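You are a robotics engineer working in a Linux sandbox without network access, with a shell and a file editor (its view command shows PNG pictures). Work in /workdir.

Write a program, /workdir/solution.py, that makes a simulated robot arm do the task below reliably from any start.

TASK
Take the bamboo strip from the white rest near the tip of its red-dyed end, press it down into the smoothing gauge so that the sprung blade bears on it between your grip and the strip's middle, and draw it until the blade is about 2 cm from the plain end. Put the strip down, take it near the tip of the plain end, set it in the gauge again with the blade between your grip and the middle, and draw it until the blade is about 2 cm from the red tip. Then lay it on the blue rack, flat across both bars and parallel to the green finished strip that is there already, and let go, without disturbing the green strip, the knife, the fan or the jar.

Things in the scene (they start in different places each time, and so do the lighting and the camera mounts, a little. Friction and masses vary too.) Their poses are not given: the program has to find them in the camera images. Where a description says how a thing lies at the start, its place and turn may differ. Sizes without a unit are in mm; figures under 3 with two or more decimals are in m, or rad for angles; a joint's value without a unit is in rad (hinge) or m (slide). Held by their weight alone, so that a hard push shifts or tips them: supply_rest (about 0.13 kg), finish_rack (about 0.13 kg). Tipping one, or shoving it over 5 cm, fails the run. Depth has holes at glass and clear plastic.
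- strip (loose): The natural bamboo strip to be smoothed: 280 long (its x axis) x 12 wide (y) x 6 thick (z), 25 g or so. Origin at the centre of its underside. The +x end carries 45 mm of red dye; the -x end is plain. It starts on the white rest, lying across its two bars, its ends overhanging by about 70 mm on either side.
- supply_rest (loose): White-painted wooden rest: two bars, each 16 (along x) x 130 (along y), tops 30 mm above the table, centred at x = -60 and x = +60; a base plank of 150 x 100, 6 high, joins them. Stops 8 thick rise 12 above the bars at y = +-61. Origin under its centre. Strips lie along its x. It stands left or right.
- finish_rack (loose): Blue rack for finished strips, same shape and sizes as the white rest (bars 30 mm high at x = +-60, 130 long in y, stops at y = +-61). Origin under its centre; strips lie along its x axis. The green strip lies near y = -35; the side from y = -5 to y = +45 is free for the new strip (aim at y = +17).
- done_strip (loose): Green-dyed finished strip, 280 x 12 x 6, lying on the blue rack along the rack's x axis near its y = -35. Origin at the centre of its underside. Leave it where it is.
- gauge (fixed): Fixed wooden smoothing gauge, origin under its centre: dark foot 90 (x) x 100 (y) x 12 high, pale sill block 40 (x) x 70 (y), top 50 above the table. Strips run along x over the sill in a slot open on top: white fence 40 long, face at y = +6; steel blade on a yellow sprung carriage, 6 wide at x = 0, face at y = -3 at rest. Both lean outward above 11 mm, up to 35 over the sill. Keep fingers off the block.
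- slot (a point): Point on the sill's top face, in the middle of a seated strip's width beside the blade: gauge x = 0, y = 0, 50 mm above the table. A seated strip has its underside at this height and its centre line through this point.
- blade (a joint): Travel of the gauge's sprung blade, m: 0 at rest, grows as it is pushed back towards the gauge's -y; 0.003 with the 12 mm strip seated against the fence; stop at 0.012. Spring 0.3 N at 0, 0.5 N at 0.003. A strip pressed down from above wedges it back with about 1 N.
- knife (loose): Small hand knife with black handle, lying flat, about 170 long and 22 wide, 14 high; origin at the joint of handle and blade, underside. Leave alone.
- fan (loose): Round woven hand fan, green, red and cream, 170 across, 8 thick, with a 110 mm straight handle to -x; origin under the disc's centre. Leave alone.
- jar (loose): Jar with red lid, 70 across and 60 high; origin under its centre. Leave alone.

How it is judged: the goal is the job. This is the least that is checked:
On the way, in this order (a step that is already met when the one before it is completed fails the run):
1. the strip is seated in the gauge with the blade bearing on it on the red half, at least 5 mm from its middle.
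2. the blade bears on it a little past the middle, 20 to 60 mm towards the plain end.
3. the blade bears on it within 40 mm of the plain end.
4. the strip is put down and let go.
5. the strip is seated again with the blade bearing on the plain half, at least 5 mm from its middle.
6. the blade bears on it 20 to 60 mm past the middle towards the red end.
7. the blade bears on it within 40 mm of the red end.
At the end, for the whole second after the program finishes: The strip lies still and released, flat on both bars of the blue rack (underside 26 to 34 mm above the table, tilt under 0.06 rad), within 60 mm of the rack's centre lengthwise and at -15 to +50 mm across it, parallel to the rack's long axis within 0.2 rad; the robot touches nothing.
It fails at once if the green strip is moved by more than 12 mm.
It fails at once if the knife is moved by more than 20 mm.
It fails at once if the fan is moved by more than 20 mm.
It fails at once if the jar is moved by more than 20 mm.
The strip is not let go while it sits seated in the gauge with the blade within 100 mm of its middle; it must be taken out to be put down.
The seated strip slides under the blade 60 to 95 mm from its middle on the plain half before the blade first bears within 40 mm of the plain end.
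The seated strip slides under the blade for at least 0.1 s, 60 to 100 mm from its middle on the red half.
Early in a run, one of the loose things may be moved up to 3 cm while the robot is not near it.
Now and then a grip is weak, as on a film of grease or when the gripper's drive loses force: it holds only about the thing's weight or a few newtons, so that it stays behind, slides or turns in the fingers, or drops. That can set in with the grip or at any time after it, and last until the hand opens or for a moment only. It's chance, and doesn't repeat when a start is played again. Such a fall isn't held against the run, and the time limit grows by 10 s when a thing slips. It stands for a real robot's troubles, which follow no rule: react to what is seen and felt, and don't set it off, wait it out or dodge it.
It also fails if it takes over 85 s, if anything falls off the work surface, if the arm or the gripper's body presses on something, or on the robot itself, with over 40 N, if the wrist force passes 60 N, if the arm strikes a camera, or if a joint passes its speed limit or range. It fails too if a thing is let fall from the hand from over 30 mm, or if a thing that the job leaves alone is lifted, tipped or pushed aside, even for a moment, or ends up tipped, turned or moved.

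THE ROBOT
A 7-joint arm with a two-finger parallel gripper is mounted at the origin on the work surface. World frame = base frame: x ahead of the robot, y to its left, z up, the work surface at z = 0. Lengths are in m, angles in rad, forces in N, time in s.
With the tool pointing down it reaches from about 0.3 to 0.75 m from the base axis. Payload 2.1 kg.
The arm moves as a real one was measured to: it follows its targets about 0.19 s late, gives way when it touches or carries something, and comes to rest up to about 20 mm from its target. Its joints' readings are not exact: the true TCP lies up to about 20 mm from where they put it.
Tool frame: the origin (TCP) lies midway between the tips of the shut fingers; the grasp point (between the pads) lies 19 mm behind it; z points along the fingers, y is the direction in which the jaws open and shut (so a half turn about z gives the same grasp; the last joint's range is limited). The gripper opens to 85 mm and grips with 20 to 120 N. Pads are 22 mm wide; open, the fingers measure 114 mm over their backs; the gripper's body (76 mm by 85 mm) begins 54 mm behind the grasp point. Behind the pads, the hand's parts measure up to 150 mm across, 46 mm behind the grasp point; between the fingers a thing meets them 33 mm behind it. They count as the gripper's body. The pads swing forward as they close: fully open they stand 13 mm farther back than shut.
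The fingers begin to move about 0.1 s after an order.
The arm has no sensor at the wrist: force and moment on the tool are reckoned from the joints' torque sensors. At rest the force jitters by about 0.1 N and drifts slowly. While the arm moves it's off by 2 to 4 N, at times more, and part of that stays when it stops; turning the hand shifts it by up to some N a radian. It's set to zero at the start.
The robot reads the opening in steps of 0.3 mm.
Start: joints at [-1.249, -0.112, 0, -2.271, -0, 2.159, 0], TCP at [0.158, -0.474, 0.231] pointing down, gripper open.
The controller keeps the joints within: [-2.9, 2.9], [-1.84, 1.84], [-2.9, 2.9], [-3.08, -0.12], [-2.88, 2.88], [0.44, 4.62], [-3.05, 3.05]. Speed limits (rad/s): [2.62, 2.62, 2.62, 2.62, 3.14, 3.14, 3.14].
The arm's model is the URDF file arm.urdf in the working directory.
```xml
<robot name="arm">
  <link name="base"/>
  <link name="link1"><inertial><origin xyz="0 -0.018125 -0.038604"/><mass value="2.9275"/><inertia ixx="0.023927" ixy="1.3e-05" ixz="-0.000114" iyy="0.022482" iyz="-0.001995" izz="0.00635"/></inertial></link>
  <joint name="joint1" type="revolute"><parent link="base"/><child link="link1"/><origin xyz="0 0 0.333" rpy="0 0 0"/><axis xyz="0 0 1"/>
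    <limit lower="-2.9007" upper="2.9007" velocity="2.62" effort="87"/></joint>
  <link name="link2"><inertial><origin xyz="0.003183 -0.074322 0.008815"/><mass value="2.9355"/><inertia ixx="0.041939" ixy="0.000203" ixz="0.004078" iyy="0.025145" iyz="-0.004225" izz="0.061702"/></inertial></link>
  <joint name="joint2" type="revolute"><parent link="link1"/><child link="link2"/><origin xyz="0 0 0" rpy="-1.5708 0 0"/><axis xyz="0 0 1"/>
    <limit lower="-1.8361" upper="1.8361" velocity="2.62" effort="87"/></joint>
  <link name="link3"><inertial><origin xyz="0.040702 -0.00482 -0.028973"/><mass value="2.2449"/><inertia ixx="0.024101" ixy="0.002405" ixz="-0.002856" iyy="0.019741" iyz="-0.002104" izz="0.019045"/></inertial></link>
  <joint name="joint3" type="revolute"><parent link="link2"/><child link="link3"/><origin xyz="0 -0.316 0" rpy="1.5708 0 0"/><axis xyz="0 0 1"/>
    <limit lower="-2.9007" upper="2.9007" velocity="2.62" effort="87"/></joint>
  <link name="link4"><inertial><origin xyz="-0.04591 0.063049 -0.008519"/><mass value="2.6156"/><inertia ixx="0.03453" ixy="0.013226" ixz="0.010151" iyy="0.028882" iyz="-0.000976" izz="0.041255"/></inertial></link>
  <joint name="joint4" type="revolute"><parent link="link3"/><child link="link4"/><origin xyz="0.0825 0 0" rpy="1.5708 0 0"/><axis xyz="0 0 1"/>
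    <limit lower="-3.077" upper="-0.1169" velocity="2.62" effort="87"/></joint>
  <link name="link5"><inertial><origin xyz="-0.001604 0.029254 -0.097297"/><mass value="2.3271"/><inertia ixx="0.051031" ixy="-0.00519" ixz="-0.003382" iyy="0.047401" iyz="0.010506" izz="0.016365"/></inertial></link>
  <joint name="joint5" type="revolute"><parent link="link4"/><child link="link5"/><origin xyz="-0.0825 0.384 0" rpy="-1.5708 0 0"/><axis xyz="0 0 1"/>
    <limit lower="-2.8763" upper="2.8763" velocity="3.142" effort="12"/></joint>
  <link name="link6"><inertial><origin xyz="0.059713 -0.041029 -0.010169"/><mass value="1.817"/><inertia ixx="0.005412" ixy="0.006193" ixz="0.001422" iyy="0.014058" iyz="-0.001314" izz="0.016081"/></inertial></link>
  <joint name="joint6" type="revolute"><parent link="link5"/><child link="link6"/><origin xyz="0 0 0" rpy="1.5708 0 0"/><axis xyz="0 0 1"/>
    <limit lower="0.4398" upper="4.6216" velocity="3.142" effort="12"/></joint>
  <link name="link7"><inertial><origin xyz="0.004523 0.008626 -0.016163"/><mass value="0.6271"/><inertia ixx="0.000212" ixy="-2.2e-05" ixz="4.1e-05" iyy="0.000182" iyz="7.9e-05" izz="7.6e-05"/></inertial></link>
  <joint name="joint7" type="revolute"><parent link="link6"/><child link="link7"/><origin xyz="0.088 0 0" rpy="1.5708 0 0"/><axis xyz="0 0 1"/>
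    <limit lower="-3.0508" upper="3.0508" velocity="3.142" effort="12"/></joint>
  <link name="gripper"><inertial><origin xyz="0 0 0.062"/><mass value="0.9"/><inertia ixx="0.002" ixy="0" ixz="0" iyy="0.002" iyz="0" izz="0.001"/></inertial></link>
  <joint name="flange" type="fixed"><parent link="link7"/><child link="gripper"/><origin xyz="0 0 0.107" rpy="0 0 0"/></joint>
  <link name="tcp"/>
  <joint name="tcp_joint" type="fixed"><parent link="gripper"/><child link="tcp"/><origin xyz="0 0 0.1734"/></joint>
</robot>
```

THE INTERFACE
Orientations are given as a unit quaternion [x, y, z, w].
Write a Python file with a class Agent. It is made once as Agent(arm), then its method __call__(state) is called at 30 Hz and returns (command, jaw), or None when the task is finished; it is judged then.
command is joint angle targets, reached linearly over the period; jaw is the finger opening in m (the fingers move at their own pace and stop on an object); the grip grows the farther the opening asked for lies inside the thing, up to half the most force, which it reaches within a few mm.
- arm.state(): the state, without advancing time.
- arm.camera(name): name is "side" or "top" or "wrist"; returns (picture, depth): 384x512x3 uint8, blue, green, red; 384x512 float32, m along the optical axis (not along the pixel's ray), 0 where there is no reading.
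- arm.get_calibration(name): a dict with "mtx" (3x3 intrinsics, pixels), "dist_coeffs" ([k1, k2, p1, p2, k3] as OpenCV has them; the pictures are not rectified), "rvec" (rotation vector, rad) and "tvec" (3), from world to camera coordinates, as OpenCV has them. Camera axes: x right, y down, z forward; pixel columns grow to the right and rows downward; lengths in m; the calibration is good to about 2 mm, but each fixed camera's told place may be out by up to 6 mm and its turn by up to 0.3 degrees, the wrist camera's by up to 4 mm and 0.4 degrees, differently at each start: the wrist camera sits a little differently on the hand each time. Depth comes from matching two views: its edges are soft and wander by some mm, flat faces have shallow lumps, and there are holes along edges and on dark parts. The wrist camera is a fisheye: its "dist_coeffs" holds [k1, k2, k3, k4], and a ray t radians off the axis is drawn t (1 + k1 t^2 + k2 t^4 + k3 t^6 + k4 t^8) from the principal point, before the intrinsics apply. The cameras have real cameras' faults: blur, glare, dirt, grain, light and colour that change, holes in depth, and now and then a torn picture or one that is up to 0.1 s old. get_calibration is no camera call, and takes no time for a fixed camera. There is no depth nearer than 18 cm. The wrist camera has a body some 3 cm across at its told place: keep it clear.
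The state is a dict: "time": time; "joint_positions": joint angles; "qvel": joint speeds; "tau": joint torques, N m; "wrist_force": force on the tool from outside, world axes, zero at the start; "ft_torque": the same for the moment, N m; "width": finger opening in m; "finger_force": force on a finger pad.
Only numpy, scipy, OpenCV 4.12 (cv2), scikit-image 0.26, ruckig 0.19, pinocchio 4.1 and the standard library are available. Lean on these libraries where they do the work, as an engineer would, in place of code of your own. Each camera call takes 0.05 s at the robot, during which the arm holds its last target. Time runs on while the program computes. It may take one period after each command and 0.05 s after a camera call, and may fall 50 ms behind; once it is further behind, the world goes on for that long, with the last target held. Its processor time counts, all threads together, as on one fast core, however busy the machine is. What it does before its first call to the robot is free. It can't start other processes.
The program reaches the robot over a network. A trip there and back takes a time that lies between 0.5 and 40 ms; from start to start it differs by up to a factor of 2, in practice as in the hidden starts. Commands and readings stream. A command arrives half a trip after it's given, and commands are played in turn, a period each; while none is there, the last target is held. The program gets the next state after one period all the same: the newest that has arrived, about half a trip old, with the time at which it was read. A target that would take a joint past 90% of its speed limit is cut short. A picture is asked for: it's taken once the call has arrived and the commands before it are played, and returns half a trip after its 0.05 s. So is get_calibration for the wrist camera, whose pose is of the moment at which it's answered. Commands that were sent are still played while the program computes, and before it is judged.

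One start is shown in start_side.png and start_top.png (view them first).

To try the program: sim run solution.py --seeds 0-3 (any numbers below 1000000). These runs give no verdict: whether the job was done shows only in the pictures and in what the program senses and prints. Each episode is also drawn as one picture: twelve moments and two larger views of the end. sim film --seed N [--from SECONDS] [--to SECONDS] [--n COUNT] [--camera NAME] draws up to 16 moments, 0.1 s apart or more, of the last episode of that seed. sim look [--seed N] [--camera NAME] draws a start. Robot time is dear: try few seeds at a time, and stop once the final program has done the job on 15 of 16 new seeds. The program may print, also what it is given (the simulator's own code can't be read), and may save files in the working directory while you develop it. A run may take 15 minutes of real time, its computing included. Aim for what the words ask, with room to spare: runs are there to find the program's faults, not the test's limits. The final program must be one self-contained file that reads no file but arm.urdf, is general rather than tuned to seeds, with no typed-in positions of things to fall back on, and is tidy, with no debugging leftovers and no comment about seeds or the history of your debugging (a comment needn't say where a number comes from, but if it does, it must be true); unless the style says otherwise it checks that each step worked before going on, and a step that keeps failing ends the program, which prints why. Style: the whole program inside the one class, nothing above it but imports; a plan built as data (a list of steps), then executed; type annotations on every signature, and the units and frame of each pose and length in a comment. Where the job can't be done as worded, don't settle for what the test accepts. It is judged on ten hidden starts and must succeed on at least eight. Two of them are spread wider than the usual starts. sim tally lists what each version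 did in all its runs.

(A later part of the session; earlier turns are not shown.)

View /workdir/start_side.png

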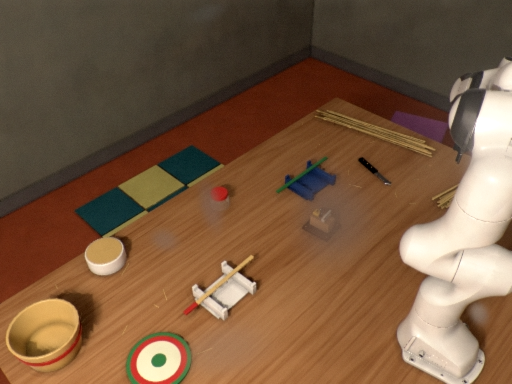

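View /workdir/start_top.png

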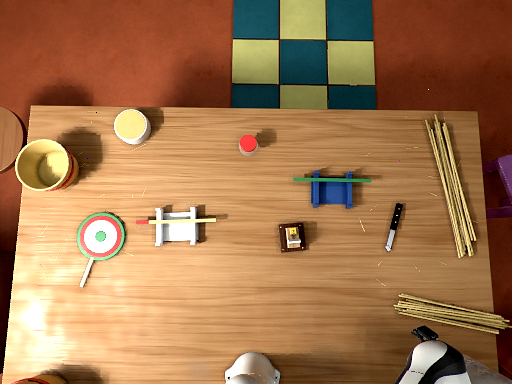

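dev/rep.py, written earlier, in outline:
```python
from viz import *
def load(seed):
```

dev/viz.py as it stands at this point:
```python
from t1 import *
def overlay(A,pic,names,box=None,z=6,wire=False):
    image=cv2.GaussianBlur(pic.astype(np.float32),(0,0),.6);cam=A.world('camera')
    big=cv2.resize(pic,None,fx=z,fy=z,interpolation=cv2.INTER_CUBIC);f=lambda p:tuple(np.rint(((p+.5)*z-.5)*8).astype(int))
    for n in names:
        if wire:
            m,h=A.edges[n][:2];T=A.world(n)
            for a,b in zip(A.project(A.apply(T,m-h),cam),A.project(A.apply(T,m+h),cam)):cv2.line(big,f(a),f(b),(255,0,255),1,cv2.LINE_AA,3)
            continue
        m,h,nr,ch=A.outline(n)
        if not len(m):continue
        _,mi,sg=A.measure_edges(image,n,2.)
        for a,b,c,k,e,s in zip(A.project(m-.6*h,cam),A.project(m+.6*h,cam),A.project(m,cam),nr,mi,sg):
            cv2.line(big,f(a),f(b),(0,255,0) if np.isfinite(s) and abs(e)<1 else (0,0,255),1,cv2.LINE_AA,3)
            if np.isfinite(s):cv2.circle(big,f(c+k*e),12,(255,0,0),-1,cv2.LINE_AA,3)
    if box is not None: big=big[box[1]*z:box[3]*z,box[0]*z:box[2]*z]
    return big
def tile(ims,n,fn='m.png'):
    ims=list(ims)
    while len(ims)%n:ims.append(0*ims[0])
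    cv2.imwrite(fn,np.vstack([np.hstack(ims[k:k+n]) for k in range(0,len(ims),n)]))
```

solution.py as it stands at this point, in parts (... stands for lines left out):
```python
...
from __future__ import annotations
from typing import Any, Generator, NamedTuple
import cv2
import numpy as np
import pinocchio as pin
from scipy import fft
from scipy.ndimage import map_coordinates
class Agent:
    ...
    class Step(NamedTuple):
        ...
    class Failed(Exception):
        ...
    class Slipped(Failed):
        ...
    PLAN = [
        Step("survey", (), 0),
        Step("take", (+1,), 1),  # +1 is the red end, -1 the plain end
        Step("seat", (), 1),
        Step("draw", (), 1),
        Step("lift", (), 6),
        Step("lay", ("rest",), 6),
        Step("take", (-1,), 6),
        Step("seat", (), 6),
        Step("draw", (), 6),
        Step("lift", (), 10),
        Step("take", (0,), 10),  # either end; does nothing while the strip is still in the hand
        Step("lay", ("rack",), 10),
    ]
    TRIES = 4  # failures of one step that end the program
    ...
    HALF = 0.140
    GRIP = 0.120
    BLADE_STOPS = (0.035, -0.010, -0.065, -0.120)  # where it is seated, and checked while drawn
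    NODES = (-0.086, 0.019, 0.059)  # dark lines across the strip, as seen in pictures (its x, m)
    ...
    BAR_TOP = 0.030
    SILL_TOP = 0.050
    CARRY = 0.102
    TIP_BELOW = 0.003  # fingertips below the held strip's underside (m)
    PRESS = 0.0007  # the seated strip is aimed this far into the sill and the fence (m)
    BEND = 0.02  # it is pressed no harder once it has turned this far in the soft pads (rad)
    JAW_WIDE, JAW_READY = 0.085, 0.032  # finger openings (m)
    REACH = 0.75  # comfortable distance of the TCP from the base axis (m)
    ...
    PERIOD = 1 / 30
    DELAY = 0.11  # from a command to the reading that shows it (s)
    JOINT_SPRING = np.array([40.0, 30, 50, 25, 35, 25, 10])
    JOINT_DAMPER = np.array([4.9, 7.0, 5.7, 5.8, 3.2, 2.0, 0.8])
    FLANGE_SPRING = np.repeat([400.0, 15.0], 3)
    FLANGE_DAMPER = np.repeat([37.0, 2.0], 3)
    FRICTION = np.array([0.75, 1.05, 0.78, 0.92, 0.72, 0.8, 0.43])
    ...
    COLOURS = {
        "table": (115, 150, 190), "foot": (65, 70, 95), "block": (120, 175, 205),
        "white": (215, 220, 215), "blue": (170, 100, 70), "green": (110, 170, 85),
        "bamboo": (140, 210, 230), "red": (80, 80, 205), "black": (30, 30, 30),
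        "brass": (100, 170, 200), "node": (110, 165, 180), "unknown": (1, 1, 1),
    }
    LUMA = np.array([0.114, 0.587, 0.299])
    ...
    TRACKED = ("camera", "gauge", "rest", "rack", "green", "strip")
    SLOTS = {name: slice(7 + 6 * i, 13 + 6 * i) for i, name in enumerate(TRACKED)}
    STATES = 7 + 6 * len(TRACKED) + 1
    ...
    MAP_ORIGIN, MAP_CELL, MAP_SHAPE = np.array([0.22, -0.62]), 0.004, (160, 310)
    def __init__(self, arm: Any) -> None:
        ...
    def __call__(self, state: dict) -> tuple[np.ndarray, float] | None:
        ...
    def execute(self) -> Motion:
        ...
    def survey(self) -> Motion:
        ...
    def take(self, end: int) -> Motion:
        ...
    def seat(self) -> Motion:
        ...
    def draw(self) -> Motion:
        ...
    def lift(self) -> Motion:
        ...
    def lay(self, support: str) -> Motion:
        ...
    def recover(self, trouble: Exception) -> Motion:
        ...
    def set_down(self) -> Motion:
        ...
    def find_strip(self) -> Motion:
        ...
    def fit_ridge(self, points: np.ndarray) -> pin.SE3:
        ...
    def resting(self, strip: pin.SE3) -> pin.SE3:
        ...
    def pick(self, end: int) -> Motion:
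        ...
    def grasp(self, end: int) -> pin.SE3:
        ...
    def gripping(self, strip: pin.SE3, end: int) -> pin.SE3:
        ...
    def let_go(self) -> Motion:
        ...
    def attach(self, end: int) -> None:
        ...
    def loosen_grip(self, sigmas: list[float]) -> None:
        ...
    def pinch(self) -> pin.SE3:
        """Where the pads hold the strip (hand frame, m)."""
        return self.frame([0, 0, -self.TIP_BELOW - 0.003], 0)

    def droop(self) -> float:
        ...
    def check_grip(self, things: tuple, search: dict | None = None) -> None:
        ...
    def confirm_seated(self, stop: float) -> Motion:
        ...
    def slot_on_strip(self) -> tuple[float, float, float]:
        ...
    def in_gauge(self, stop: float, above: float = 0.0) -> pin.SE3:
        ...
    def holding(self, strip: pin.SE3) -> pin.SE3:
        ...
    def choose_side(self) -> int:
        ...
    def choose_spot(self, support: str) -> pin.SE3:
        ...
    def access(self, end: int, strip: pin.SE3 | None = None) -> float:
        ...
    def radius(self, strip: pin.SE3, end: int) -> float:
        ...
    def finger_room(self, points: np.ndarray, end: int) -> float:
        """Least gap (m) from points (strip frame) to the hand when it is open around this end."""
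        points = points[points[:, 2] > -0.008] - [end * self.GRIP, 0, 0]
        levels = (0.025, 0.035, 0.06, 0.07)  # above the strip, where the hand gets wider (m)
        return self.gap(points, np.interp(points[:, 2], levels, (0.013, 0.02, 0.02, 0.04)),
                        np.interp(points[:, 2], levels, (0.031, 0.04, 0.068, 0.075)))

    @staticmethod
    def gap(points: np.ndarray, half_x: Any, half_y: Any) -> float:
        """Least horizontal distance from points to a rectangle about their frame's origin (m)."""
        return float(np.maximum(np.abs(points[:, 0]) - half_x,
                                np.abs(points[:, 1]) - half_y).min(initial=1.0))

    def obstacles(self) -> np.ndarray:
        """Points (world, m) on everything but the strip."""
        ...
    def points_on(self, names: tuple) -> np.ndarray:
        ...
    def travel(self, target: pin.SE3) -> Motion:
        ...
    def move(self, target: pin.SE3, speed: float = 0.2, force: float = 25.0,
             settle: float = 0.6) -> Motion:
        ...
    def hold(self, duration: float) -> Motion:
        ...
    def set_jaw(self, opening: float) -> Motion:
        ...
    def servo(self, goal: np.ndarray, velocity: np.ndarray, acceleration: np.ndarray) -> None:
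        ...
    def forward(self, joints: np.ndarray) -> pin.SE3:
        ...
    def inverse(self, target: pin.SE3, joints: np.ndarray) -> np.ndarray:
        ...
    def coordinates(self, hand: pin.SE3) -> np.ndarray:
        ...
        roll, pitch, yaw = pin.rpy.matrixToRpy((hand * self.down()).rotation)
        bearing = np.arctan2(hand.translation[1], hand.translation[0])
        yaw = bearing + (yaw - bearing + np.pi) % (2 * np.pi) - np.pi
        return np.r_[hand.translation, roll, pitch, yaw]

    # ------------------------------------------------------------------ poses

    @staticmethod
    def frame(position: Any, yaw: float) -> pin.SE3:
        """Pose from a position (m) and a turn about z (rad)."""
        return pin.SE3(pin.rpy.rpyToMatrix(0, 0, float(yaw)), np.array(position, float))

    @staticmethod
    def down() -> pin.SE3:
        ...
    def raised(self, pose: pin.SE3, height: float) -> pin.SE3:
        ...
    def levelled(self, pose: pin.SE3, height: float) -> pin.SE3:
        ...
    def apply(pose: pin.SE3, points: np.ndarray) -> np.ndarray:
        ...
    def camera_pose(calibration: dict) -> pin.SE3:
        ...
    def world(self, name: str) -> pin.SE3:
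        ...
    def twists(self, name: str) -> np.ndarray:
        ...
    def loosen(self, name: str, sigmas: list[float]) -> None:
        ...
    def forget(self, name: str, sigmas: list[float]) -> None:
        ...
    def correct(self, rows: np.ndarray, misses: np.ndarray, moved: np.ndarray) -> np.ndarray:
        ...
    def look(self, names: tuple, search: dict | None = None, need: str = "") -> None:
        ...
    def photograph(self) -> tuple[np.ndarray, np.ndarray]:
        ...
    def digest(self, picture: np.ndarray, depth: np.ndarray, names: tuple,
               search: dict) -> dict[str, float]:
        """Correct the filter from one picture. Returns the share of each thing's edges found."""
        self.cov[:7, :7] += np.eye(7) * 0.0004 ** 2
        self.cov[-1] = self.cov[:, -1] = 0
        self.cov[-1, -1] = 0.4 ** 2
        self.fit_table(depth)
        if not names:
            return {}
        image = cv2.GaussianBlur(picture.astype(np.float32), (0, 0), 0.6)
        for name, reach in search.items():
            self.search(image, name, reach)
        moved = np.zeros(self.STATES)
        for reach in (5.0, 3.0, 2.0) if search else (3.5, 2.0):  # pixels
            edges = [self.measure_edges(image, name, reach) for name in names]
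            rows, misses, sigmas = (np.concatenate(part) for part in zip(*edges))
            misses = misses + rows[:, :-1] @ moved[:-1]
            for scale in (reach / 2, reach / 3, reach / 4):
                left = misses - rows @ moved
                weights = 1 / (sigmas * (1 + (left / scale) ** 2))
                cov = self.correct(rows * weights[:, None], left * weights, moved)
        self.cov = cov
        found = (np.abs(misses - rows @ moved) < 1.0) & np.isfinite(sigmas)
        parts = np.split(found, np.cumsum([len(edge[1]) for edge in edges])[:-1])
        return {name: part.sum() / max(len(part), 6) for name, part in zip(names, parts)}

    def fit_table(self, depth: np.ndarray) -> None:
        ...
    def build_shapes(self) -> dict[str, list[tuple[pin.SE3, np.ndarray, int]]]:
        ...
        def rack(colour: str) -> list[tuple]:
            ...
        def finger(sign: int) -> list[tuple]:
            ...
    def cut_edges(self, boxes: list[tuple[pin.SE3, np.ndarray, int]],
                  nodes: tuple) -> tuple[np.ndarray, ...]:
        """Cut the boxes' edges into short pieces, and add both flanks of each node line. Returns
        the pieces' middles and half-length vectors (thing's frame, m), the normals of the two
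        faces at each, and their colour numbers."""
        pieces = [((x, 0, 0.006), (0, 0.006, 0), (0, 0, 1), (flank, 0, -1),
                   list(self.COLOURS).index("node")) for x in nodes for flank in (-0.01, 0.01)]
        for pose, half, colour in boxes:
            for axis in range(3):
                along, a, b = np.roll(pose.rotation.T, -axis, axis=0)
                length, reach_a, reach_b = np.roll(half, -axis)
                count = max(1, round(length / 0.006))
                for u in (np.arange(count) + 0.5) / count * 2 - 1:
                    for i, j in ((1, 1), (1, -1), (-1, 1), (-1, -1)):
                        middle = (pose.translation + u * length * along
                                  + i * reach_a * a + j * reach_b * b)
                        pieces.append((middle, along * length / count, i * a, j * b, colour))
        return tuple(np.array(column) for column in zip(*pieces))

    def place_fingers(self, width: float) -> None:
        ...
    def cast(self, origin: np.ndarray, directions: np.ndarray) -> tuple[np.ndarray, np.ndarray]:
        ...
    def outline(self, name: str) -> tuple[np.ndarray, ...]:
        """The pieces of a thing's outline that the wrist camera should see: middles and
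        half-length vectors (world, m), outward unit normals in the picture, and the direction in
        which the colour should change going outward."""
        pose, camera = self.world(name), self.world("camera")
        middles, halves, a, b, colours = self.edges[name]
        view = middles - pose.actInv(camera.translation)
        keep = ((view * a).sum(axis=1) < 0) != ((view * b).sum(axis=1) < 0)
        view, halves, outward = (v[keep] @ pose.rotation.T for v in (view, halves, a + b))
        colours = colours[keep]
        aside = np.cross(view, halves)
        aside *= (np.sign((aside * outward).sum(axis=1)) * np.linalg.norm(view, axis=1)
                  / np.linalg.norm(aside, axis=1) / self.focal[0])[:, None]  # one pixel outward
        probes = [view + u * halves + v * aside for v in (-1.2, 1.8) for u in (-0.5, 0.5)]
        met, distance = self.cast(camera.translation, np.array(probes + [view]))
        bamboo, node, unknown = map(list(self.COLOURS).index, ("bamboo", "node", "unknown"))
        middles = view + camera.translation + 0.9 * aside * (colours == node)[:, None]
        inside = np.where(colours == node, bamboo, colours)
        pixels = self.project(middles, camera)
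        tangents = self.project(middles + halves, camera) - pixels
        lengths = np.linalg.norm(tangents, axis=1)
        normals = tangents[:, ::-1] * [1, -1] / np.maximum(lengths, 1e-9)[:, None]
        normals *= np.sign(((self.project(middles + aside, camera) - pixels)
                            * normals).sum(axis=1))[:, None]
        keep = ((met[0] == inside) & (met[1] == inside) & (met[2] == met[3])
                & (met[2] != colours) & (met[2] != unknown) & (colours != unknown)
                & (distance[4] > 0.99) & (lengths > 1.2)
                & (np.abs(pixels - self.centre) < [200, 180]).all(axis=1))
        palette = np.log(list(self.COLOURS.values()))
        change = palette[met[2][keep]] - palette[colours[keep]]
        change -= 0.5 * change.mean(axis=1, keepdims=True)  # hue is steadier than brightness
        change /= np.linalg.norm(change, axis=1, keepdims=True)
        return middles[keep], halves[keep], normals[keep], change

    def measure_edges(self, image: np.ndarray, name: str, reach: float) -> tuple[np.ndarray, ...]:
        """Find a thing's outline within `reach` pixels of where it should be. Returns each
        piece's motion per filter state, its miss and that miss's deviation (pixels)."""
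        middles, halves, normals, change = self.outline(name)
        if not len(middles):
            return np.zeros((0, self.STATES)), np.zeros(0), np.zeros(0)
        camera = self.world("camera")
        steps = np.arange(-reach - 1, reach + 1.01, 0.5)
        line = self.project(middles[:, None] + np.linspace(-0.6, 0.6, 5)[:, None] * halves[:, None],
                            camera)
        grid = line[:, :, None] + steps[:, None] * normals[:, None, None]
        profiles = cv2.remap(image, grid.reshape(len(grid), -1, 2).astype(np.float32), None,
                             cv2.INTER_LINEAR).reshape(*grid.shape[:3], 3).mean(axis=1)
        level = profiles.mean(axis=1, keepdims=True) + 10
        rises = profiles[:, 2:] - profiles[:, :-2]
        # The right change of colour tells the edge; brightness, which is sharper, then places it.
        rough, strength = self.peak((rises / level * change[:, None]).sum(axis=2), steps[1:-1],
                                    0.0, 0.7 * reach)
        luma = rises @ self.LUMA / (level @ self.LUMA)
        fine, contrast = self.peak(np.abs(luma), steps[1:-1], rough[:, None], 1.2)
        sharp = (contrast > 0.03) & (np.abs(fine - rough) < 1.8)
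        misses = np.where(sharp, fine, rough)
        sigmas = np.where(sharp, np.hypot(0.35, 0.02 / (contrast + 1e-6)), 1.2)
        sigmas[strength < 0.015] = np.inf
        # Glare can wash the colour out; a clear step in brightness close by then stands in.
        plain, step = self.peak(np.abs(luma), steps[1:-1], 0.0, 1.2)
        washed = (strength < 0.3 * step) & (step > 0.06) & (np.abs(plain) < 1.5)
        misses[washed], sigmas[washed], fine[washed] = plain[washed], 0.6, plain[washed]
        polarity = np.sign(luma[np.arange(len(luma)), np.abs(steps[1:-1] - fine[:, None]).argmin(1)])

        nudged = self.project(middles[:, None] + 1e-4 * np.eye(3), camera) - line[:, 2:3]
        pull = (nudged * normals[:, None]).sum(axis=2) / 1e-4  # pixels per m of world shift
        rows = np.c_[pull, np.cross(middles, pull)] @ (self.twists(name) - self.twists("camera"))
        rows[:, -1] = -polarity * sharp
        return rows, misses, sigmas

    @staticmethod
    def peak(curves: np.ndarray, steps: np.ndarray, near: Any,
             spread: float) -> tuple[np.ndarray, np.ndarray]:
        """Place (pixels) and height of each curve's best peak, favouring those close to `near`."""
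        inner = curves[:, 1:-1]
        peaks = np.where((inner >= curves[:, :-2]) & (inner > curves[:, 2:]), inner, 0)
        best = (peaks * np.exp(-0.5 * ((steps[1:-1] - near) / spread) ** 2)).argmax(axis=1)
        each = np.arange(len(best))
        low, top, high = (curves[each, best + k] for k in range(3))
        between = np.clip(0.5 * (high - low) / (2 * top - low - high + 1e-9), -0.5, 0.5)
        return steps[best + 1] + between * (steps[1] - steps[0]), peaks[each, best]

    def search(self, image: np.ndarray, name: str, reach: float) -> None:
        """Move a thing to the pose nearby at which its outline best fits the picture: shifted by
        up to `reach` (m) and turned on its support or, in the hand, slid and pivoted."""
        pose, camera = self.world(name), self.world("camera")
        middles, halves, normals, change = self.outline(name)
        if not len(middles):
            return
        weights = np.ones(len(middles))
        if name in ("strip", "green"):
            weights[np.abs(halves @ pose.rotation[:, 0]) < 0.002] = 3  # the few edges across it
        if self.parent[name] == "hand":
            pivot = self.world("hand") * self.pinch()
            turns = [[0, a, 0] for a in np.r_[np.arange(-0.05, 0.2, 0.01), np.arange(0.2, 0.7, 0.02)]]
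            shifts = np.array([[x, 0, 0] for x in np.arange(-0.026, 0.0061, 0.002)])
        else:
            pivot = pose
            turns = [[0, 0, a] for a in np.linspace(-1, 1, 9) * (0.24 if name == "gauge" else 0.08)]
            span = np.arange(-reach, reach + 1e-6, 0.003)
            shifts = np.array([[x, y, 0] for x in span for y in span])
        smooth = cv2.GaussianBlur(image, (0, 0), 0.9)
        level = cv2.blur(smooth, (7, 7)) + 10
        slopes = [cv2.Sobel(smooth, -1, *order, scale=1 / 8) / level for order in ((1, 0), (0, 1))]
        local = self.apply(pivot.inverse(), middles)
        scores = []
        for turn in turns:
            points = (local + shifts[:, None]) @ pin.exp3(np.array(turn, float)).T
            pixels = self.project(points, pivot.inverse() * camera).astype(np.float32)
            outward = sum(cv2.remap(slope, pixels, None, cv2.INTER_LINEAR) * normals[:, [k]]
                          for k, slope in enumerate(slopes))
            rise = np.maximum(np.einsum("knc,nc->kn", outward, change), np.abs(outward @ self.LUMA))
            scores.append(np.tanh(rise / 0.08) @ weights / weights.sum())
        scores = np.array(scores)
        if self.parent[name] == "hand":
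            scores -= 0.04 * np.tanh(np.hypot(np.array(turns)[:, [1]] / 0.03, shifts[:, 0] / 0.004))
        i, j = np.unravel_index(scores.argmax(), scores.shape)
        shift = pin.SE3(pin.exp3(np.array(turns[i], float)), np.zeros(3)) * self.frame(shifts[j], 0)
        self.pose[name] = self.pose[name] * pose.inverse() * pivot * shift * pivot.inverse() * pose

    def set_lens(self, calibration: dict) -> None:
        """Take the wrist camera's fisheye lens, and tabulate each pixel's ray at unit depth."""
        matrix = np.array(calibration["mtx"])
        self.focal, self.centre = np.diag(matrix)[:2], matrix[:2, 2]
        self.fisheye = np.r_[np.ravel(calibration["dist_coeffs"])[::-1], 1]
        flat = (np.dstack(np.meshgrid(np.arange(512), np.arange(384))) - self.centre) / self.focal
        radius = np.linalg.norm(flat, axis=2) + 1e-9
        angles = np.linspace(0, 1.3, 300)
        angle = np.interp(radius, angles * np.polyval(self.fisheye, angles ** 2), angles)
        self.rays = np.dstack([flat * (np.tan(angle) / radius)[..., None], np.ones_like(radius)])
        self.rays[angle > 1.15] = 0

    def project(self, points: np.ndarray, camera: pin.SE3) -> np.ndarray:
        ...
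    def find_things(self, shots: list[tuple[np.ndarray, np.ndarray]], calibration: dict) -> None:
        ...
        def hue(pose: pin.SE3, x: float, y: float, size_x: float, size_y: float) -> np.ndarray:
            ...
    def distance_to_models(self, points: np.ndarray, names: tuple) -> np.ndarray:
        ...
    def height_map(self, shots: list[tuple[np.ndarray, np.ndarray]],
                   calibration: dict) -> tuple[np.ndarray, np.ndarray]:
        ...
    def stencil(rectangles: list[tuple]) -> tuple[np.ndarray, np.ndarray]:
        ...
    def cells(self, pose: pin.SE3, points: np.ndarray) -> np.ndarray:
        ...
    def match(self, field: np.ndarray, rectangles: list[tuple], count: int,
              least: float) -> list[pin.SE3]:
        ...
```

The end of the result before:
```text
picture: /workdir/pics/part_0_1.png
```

```bash
cd /workdir; python3 - <<'E'
exec(open('dev/ed.py').read())
# ---- vision
rep('''        pieces = [((x, 0, 0.006), (0, 0.006, 0), (0, 0, 1), (flank, 0, -1),
                   list(self.COLOURS).index("node")) for x in nodes for flank in (-0.01, 0.01)]''','''        pieces = [((x, 0, 0.006), (0, 0.006, 0), (0, 0, 1), (0.01, 0, -1),
                   list(self.COLOURS).index("node")) for x in nodes]''')
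rep("and add both flanks of each node line. Returns\n        the pieces'","and add one for each node line. Returns\n        the pieces'")
rep(" + 0.9 * aside * (colours == node)[:, None]","")
rep('''outward unit normals in the picture, and the direction in
        which the colour should change going outward."""''','''outward unit normals in the picture, the direction in
        which the colour should change going outward, and which pieces are dark lines instead."""''')
rep("return middles[keep], halves[keep], normals[keep], change","return middles[keep], halves[keep], normals[keep], change, colours[keep] == node")
between("    def measure_edges(","    @staticmethod\n    def peak",'''    def measure_edges(self, image: np.ndarray, name: str, reach: float) -> tuple[np.ndarray, ...]:
        """Find a thing's outline within `reach` pixels of where it should be. Returns each
        piece's motion per filter state, its miss and that miss's deviation (pixels), and whether
        it looks as it should. Pieces in burnt-out parts of the picture are left out."""
        middles, halves, normals, change, lines = self.outline(name)
        if not len(middles):
            return np.zeros((0, self.STATES)), np.zeros(0), np.zeros(0), np.zeros(0, bool)
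        camera = self.world("camera")
        steps = np.arange(-reach - 2, reach + 2.01, 0.5)
        along = self.project(middles[:, None] + np.linspace(-0.6, 0.6, 5)[:, None] * halves[:, None],
                             camera)
        grid = along[:, :, None] + steps[:, None] * normals[:, None, None]
        profiles = cv2.remap(image, grid.reshape(len(grid), -1, 2).astype(np.float32), None,
                             cv2.INTER_LINEAR).reshape(*grid.shape[:3], 3).mean(axis=1)
        level = profiles.mean(axis=1, keepdims=True) + 10
        bright = profiles @ self.LUMA / (level @ self.LUMA)
        steps, rises = steps[3:-3], bright[:, 4:-2] - bright[:, 2:-4]
        tints = ((profiles[:, 4:-2] - profiles[:, 2:-4]) / level * change[:, None]).sum(axis=2)

        # The right change of colour tells an edge; brightness, which is sharper, then places it.
        rough, strength = self.peak(tints, steps, 0.0, 0.7 * reach)
        fine, contrast = self.peak(np.abs(rises), steps, rough[:, None], 1.2)
        sharp = (contrast > 0.03) & (np.abs(fine - rough) < 1.8)
        misses = np.where(sharp, fine, rough)
        sigmas = np.where(sharp, np.hypot(0.35, 0.02 / (contrast + 1e-6)), 1.2)
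        proper = strength > 0.015
        sigmas[~proper] = np.inf
        # Glare can wash the colour out; a clear step in brightness close by then stands in.
        plain, step = self.peak(np.abs(rises), steps, 0.0, 1.2)
        washed = (strength < 0.3 * step) & (step > 0.06) & (np.abs(plain) < 1.5)
        misses[washed], sigmas[washed] = plain[washed], 0.6
        dips = np.minimum(bright[:, :-6], bright[:, 6:]) - bright[:, 3:-3]
        place, dip = self.peak(np.where(dips > 0, bright[:, :-6] + bright[:, 6:]
                                        - 2 * bright[:, 3:-3], 0), steps, 0.0, 0.7 * reach)
        misses[lines], proper[lines] = place[lines], dip[lines] > 0.04
        sigmas[lines] = np.where(proper[lines], 0.3, np.inf)

        nudged = self.project(middles[:, None] + 1e-4 * np.eye(3), camera) - along[:, 2:3]
        pull = (nudged * normals[:, None]).sum(axis=2) / 1e-4  # pixels per m of world shift
        rows = np.c_[pull, np.cross(middles, pull)] @ (self.twists(name) - self.twists("camera"))
        nearest = np.abs(steps - misses[:, None]).argmin(axis=1)
        rows[:, -1] = -np.sign(rises[np.arange(len(rises)), nearest]) * (sharp | washed) * ~lines
        shown = proper | washed | (level.min(axis=(1, 2)) < 245)
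        return rows[shown], misses[shown], sigmas[shown], proper[shown]

''')
rep("rows, misses, sigmas = (np.concatenate","rows, misses, sigmas, proper = (np.concatenate")
rep("< 1.0) & np.isfinite(sigmas)","< 1.2) & proper")
between("    def search(","    def set_lens",'''    def search(self, image: np.ndarray, name: str, reach: float) -> None:
        """Move a thing to the pose nearby at which its outline best fits the picture: shifted by
        up to `reach` (m) and turned on its support or, in the hand, slid and pivoted."""
        pose, camera = self.world(name), self.world("camera")
        middles, halves, normals, change, lines = self.outline(name)
        if not len(middles):
            return
        across = (np.abs(halves @ pose.rotation[:, 0]) < 0.002) & (name in ("strip", "green"))
        if self.parent[name] == "hand":
            pivot, weights = self.world("hand") * self.pinch(), np.where(across, 1.0, 0.15)
            turns = np.outer(np.r_[np.arange(-20, 24), np.arange(24, 70, 2)] / 100, [0, 1, 0])
            shifts = np.outer(np.arange(-20, 5) * 0.0015, [1, 0, 0])
            moved = np.tanh(np.abs(turns[:, [1]]) / 0.05) + np.tanh(np.abs(shifts[:, 0]) / 0.004)
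            handicap = 0.7 * moved  # a slip is believed only on the evidence of some edges
        else:
            pivot, weights = pose, np.where(across, 3.0, 1.0)
            turns = np.outer(np.linspace(-1, 1, 9), [0, 0, 0.24 if name == "gauge" else 0.08])
            span = np.arange(-reach, reach + 1e-6, 0.003)
            shifts = np.array([[x, y, 0] for x in span for y in span])
            handicap = 2 * np.tanh(np.linalg.norm(shifts, axis=1) / 0.02)
        smooth = cv2.GaussianBlur(image, (0, 0), 0.9)
        level = cv2.blur(smooth, (7, 7)) + 10
        slopes = [cv2.Sobel(smooth, -1, *order, scale=1 / 8) / level for order in ((1, 0), (0, 1))]
        # The camera looks along the strip, so the node lines run across the picture.
        grey = cv2.blur(cv2.cvtColor(image, cv2.COLOR_BGR2GRAY), (5, 1))
        dips = cv2.dilate(cv2.morphologyEx(grey, cv2.MORPH_BLACKHAT, np.ones((5, 1))) / (grey + 10),
                          np.ones((3, 1)))
        local = self.apply(pivot.inverse(), middles)
        scores = []
        for turn in turns:
            points = (local + shifts[:, None]) @ pin.exp3(turn).T
            pixels = self.project(points, pivot.inverse() * camera).astype(np.float32)
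            outward = sum(cv2.remap(slope, pixels, None, cv2.INTER_LINEAR) * normals[:, [k]]
                          for k, slope in enumerate(slopes))
            rise = np.einsum("knc,nc->kn", outward, change)
            # Glare may turn the contrast at a strip's end round.
            rise[:, across] = np.maximum(rise[:, across], np.abs(outward[:, across] @ self.LUMA))
            rise[:, lines] = 1.5 * cv2.remap(dips, pixels, None, cv2.INTER_LINEAR)[:, lines]
            scores.append(np.tanh(rise / 0.06) @ weights)
        i, j = np.unravel_index((np.array(scores) - handicap).argmax(), (len(turns), len(shifts)))
        shift = pin.SE3(pin.exp3(turns[i]), np.zeros(3)) * self.frame(shifts[j], 0)
        self.pose[name] = self.pose[name] * pose.inverse() * pivot * shift * pivot.inverse() * pose
        if self.parent[name] == "hand" and moved[i, j] > 0.8:
            self.loosen_grip([0.002, 0.0003, 0.002, 0, 0.02, 0.005])

''')
rep('''        return self.frame([0, 0, -self.TIP_BELOW - 0.003], 0)''','''        strip = self.pose["strip"]
        middle = strip.act(np.array([0, 0, 0.003]))
        return self.frame(middle - strip.rotation[:, 0] * middle[0] / strip.rotation[0, 0], 0)''')
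save()
E
sed -i 's/m,h,nr,ch=A.outline(n)/m,h,nr,ch,_=A.outline(n)/; s/_,mi,sg=A.measure_edges(image,n,2.)/mi,sg=full(A,image,n)/' dev/viz.py
cat >> dev/viz.py <<'E'
def full(A,image,n):
    r=A.measure_edges(np.minimum(image,234),n,2.);return r[1],np.where(r[3],r[2],np.inf)
E
cat > dev/bench.py <<'E'
from rep import *
from multiprocessing import Pool
def state(A):
    return np.array([A.pose['strip'].act(np.array([A.end*.14,0,0]))[0]*1e3,A.droop()*1e3])
def one(seed):
    R,A=load(seed);rng=np.random.default_rng(int(seed));out=[];chain=None;n=[0,0,0,0,0];line=[];ms=1
    for i,L in enumerate(R['looks']):
        if not L['names']:continue
        put(A,L['pre']);dep=L['depth'].astype(np.float32);A.place_fingers(2*A.pose['left'].translation[1])
        if A.end:
            if chain is not None:A.pose['strip']=chain
            sh=A.digest(L['pic'],dep,L['names'],L['search']);chain=A.pose['strip'];ref=state(A);line.append('%.0f/%.0f'%tuple(ref));ms=min(ms,sh['strip'])
            for k in range(2):
                put(A,L['pre']);pv=A.pinch();a,x=((-rng.uniform(.06,.3),0),(0,rng.uniform(.005,.018)))[k]
                if k==0 and 'gauge' in L['names']:a=max(a,-.15)
                A.pose['strip']=pv*pin.SE3(pin.exp3(np.array([0,a,0])),np.array([x,0,0]))*pv.inverse()*chain
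                A.digest(L['pic'],dep,L['names'],L['search']);e=abs(state(A)-ref);n[0]+=1
                if e[0]>3 or e[1]>20:n[1+k]+=1
        else:
            chain=None
            if 'strip' not in L['search']:continue
            sh=A.digest(L['pic'],dep,L['names'],L['search']);ref=A.world('strip');old=L['post'][0]['strip'];ms=min(ms,sh['strip'])
            if np.linalg.norm(ref.translation-old.translation)>.003:out.append('look %d differs %s share %.2f'%(i,((ref.translation-old.translation)*1e3).round(),sh['strip']))
            if L['search']['strip']<.03:continue
            for k in range(2):
                put(A,L['pre']);t=rng.uniform(0,6.3);S=A.frame([.03*np.cos(t),.03*np.sin(t),0],0);A.pose['strip']=S*ref*A.frame([0,0,0],rng.uniform(-.05,.05))
                if k:A.pose['rest']=S*A.pose['rest']
                sh=A.digest(L['pic'],dep,L['names'],L['search']);e=A.world('strip').translation-ref.translation;n[3]+=1
                if np.linalg.norm(e)>.003:n[4]+=1;out.append('look %d perturbed miss %s share %.2f'%(i,(e*1e3).round(),sh['strip']))
    return '%s held %d missed droop %d slide %d | free %d missed %d | minshare %.2f\n   %s\n   %s'%(seed,*n,ms,' '.join(line),out)
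if __name__=='__main__':
    for r in Pool(4).imap(one,sys.argv[1:]):print(r)
E
mkdir -p data/old; OMP_NUM_THREADS=1 python3 dev/bench.py 0 1 2 3 4 5 6 7 8 9 10 11 12
```

```text
0 held 46 missed droop 4 slide 1 | free 16 missed 12 | minshare 0.47
   20/1 20/1 20/1 20/-12 20/-20 20/-22 20/-23 20/-3 20/-2 20/-4 20/6 20/7 20/8 18/-6 19/-10 18/-13 19/-12 19/15 19/13 19/13 20/-1 20/-4 20/5
   ['look 15 differs [ -3. -13.  -0.] share 0.63', 'look 15 perturbed miss [-63.  62.  -0.] share 0.52', 'look 15 perturbed miss [44. 10.  0.] share 0.43', 'look 16 perturbed miss [41. 46.  0.] share 0.34', 'look 16 perturbed miss [ 43. -47.  -0.] share 0.55', 'look 17 differs [-2. -4. -0.] share 0.56', 'look 17 perturbed miss [ 43. -45.  -0.] share 0.50', 'look 17 perturbed miss [-60.  -0.  -0.] share 0.45', 'look 18 differs [-2. -3.  0.] share 0.52', 'look 18 perturbed miss [-61.  59.  -0.] share 0.44', 'look 18 perturbed miss [43.  2.  0.] share 0.24', 'look 19 differs [-11. -21.  -0.] share 0.87', 'look 19 perturbed miss [-50.  17.  -0.] share 0.44', 'look 19 perturbed miss [55. 21.  0.] share 0.34', 'look 22 perturbed miss [-18.  30.  -1.] share 0.71', 'look 22 perturbed miss [11. -9.  5.] share 0.39', 'look 35 differs [-9. 21.  0.] share 1.00']
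1 held 38 missed droop 0 slide 0 | free 4 missed 0 | minshare 0.92
   19/3 19/3 20/4 20/-13 20/-18 20/-19 20/-21 20/-0 20/-2 20/8 20/9 20/10 20/-16 20/-10 20/-18 20/-18 20/9 20/8 20/8
   []
2 held 44 missed droop 0 slide 0 | free 6 missed 1 | minshare 0.72
   20/10 20/9 20/8 20/-13 20/-9 20/-14 20/-15 20/4 20/4 20/3 20/10 21/151 20/9 20/11 20/11 20/-15 20/-14 20/-11 20/-12 20/4 20/3 20/1
   ['look 15 perturbed miss [ 5.  1. -0.] share 0.60']
3 held 40 missed droop 1 slide 0 | free 4 missed 0 | minshare 0.72
   20/4 20/5 20/3 20/-5 20/-11 20/-21 20/-29 20/-1 20/3 20/1 21/3 21/5 21/4 21/-7 21/-12 21/-16 21/-19 21/3 21/1 21/-1
   []
4 held 40 missed droop 0 slide 0 | free 4 missed 0 | minshare 0.73
   19/3 19/4 19/4 18/-12 18/-13 19/-21 19/-21 19/-1 19/0 19/-2 19/8 19/8 19/6 19/-13 19/-8 20/-14 19/-13 19/3 19/4 19/3
   []
5 held 40 missed droop 0 slide 0 | free 4 missed 0 | minshare 0.86
   20/6 19/6 19/4 19/-16 19/-9 19/-18 19/-19 19/0 19/1 19/-0 19/5 19/6 19/4 19/-13 19/-20 19/-20 19/-19 19/2 19/3 19/6
   []
6 held 68 missed droop 2 slide 1 | free 10 missed 0 | minshare 0.75
   20/7 20/7 20/7 20/-15 20/-9 20/-15 20/-14 20/5 20/4 20/4 20/11 20/10 20/8 20/-17 20/-7 19/-11 20/9 20/7 20/9 20/9 20/-20 20/-13 19/-13 20/9 20/3 20/6 19/6 19/-20 19/-11 19/-16 19/-15 20/4 20/4 20/1
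   []
7 held 40 missed droop 0 slide 0 | free 4 missed 0 | minshare 0.78
   19/5 20/5 20/3 20/-14 20/-15 20/-24 20/-24 20/0 20/-0 20/-1 21/7 21/6 21/4 21/-12 21/-15 21/-23 21/-23 21/1 21/-2 21/1
   []
8 held 42 missed droop 1 slide 0 | free 4 missed 2 | minshare 0.65
   20/7 20/9 20/7 20/-11 20/-13 20/-17 20/-26 20/5 20/5 20/4 20/4 19/5 19/1 19/-17 19/-26 19/-39 19/-54 19/-67 19/-54 20/2 20/-0
   ['look 15 differs [ 4. -0. -0.] share 0.65', 'look 15 perturbed miss [ 8.  9. -0.] share 0.52', 'look 15 perturbed miss [  0. -29.   0.] share 0.57']
9 held 34 missed droop 0 slide 0 | free 4 missed 0 | minshare 0.79
   20/8 20/7 20/6 20/12 20/5 20/-0 20/-2 20/3 20/1 20/0 19/8 19/8 19/7 20/-15 20/-19 20/-28 19/-33
   []
10 held 40 missed droop 0 slide 0 | free 4 missed 0 | minshare 0.80
   19/4 19/3 19/3 19/-13 19/-18 19/-24 19/-28 19/2 19/1 20/-1 20/4 20/7 20/6 20/-16 20/-17 20/-7 20/-9 20/0 20/2 20/2
   []
11 held 40 missed droop 2 slide 0 | free 4 missed 2 | minshare 0.84
   20/5 19/7 19/6 19/-14 19/-17 19/-29 19/-35 19/4 19/3 19/2 19/8 20/1 20/1 19/-21 19/-21 19/-27 19/-30 20/-6 19/2 19/4
   ['look 15 perturbed miss [-6. -0. -0.] share 0.50', 'look 15 perturbed miss [-6. -0. -0.] share 0.48']
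12 held 40 missed droop 2 slide 0 | free 4 missed 0 | minshare 0.89
   20/-1 20/3 20/2 20/-19 20/-15 20/-26 20/-27 20/-2 20/-0 20/-1 20/2 20/3 20/2 20/-15 20/-26 20/-28 20/-25 20/3 20/1 20/-0
   []
```

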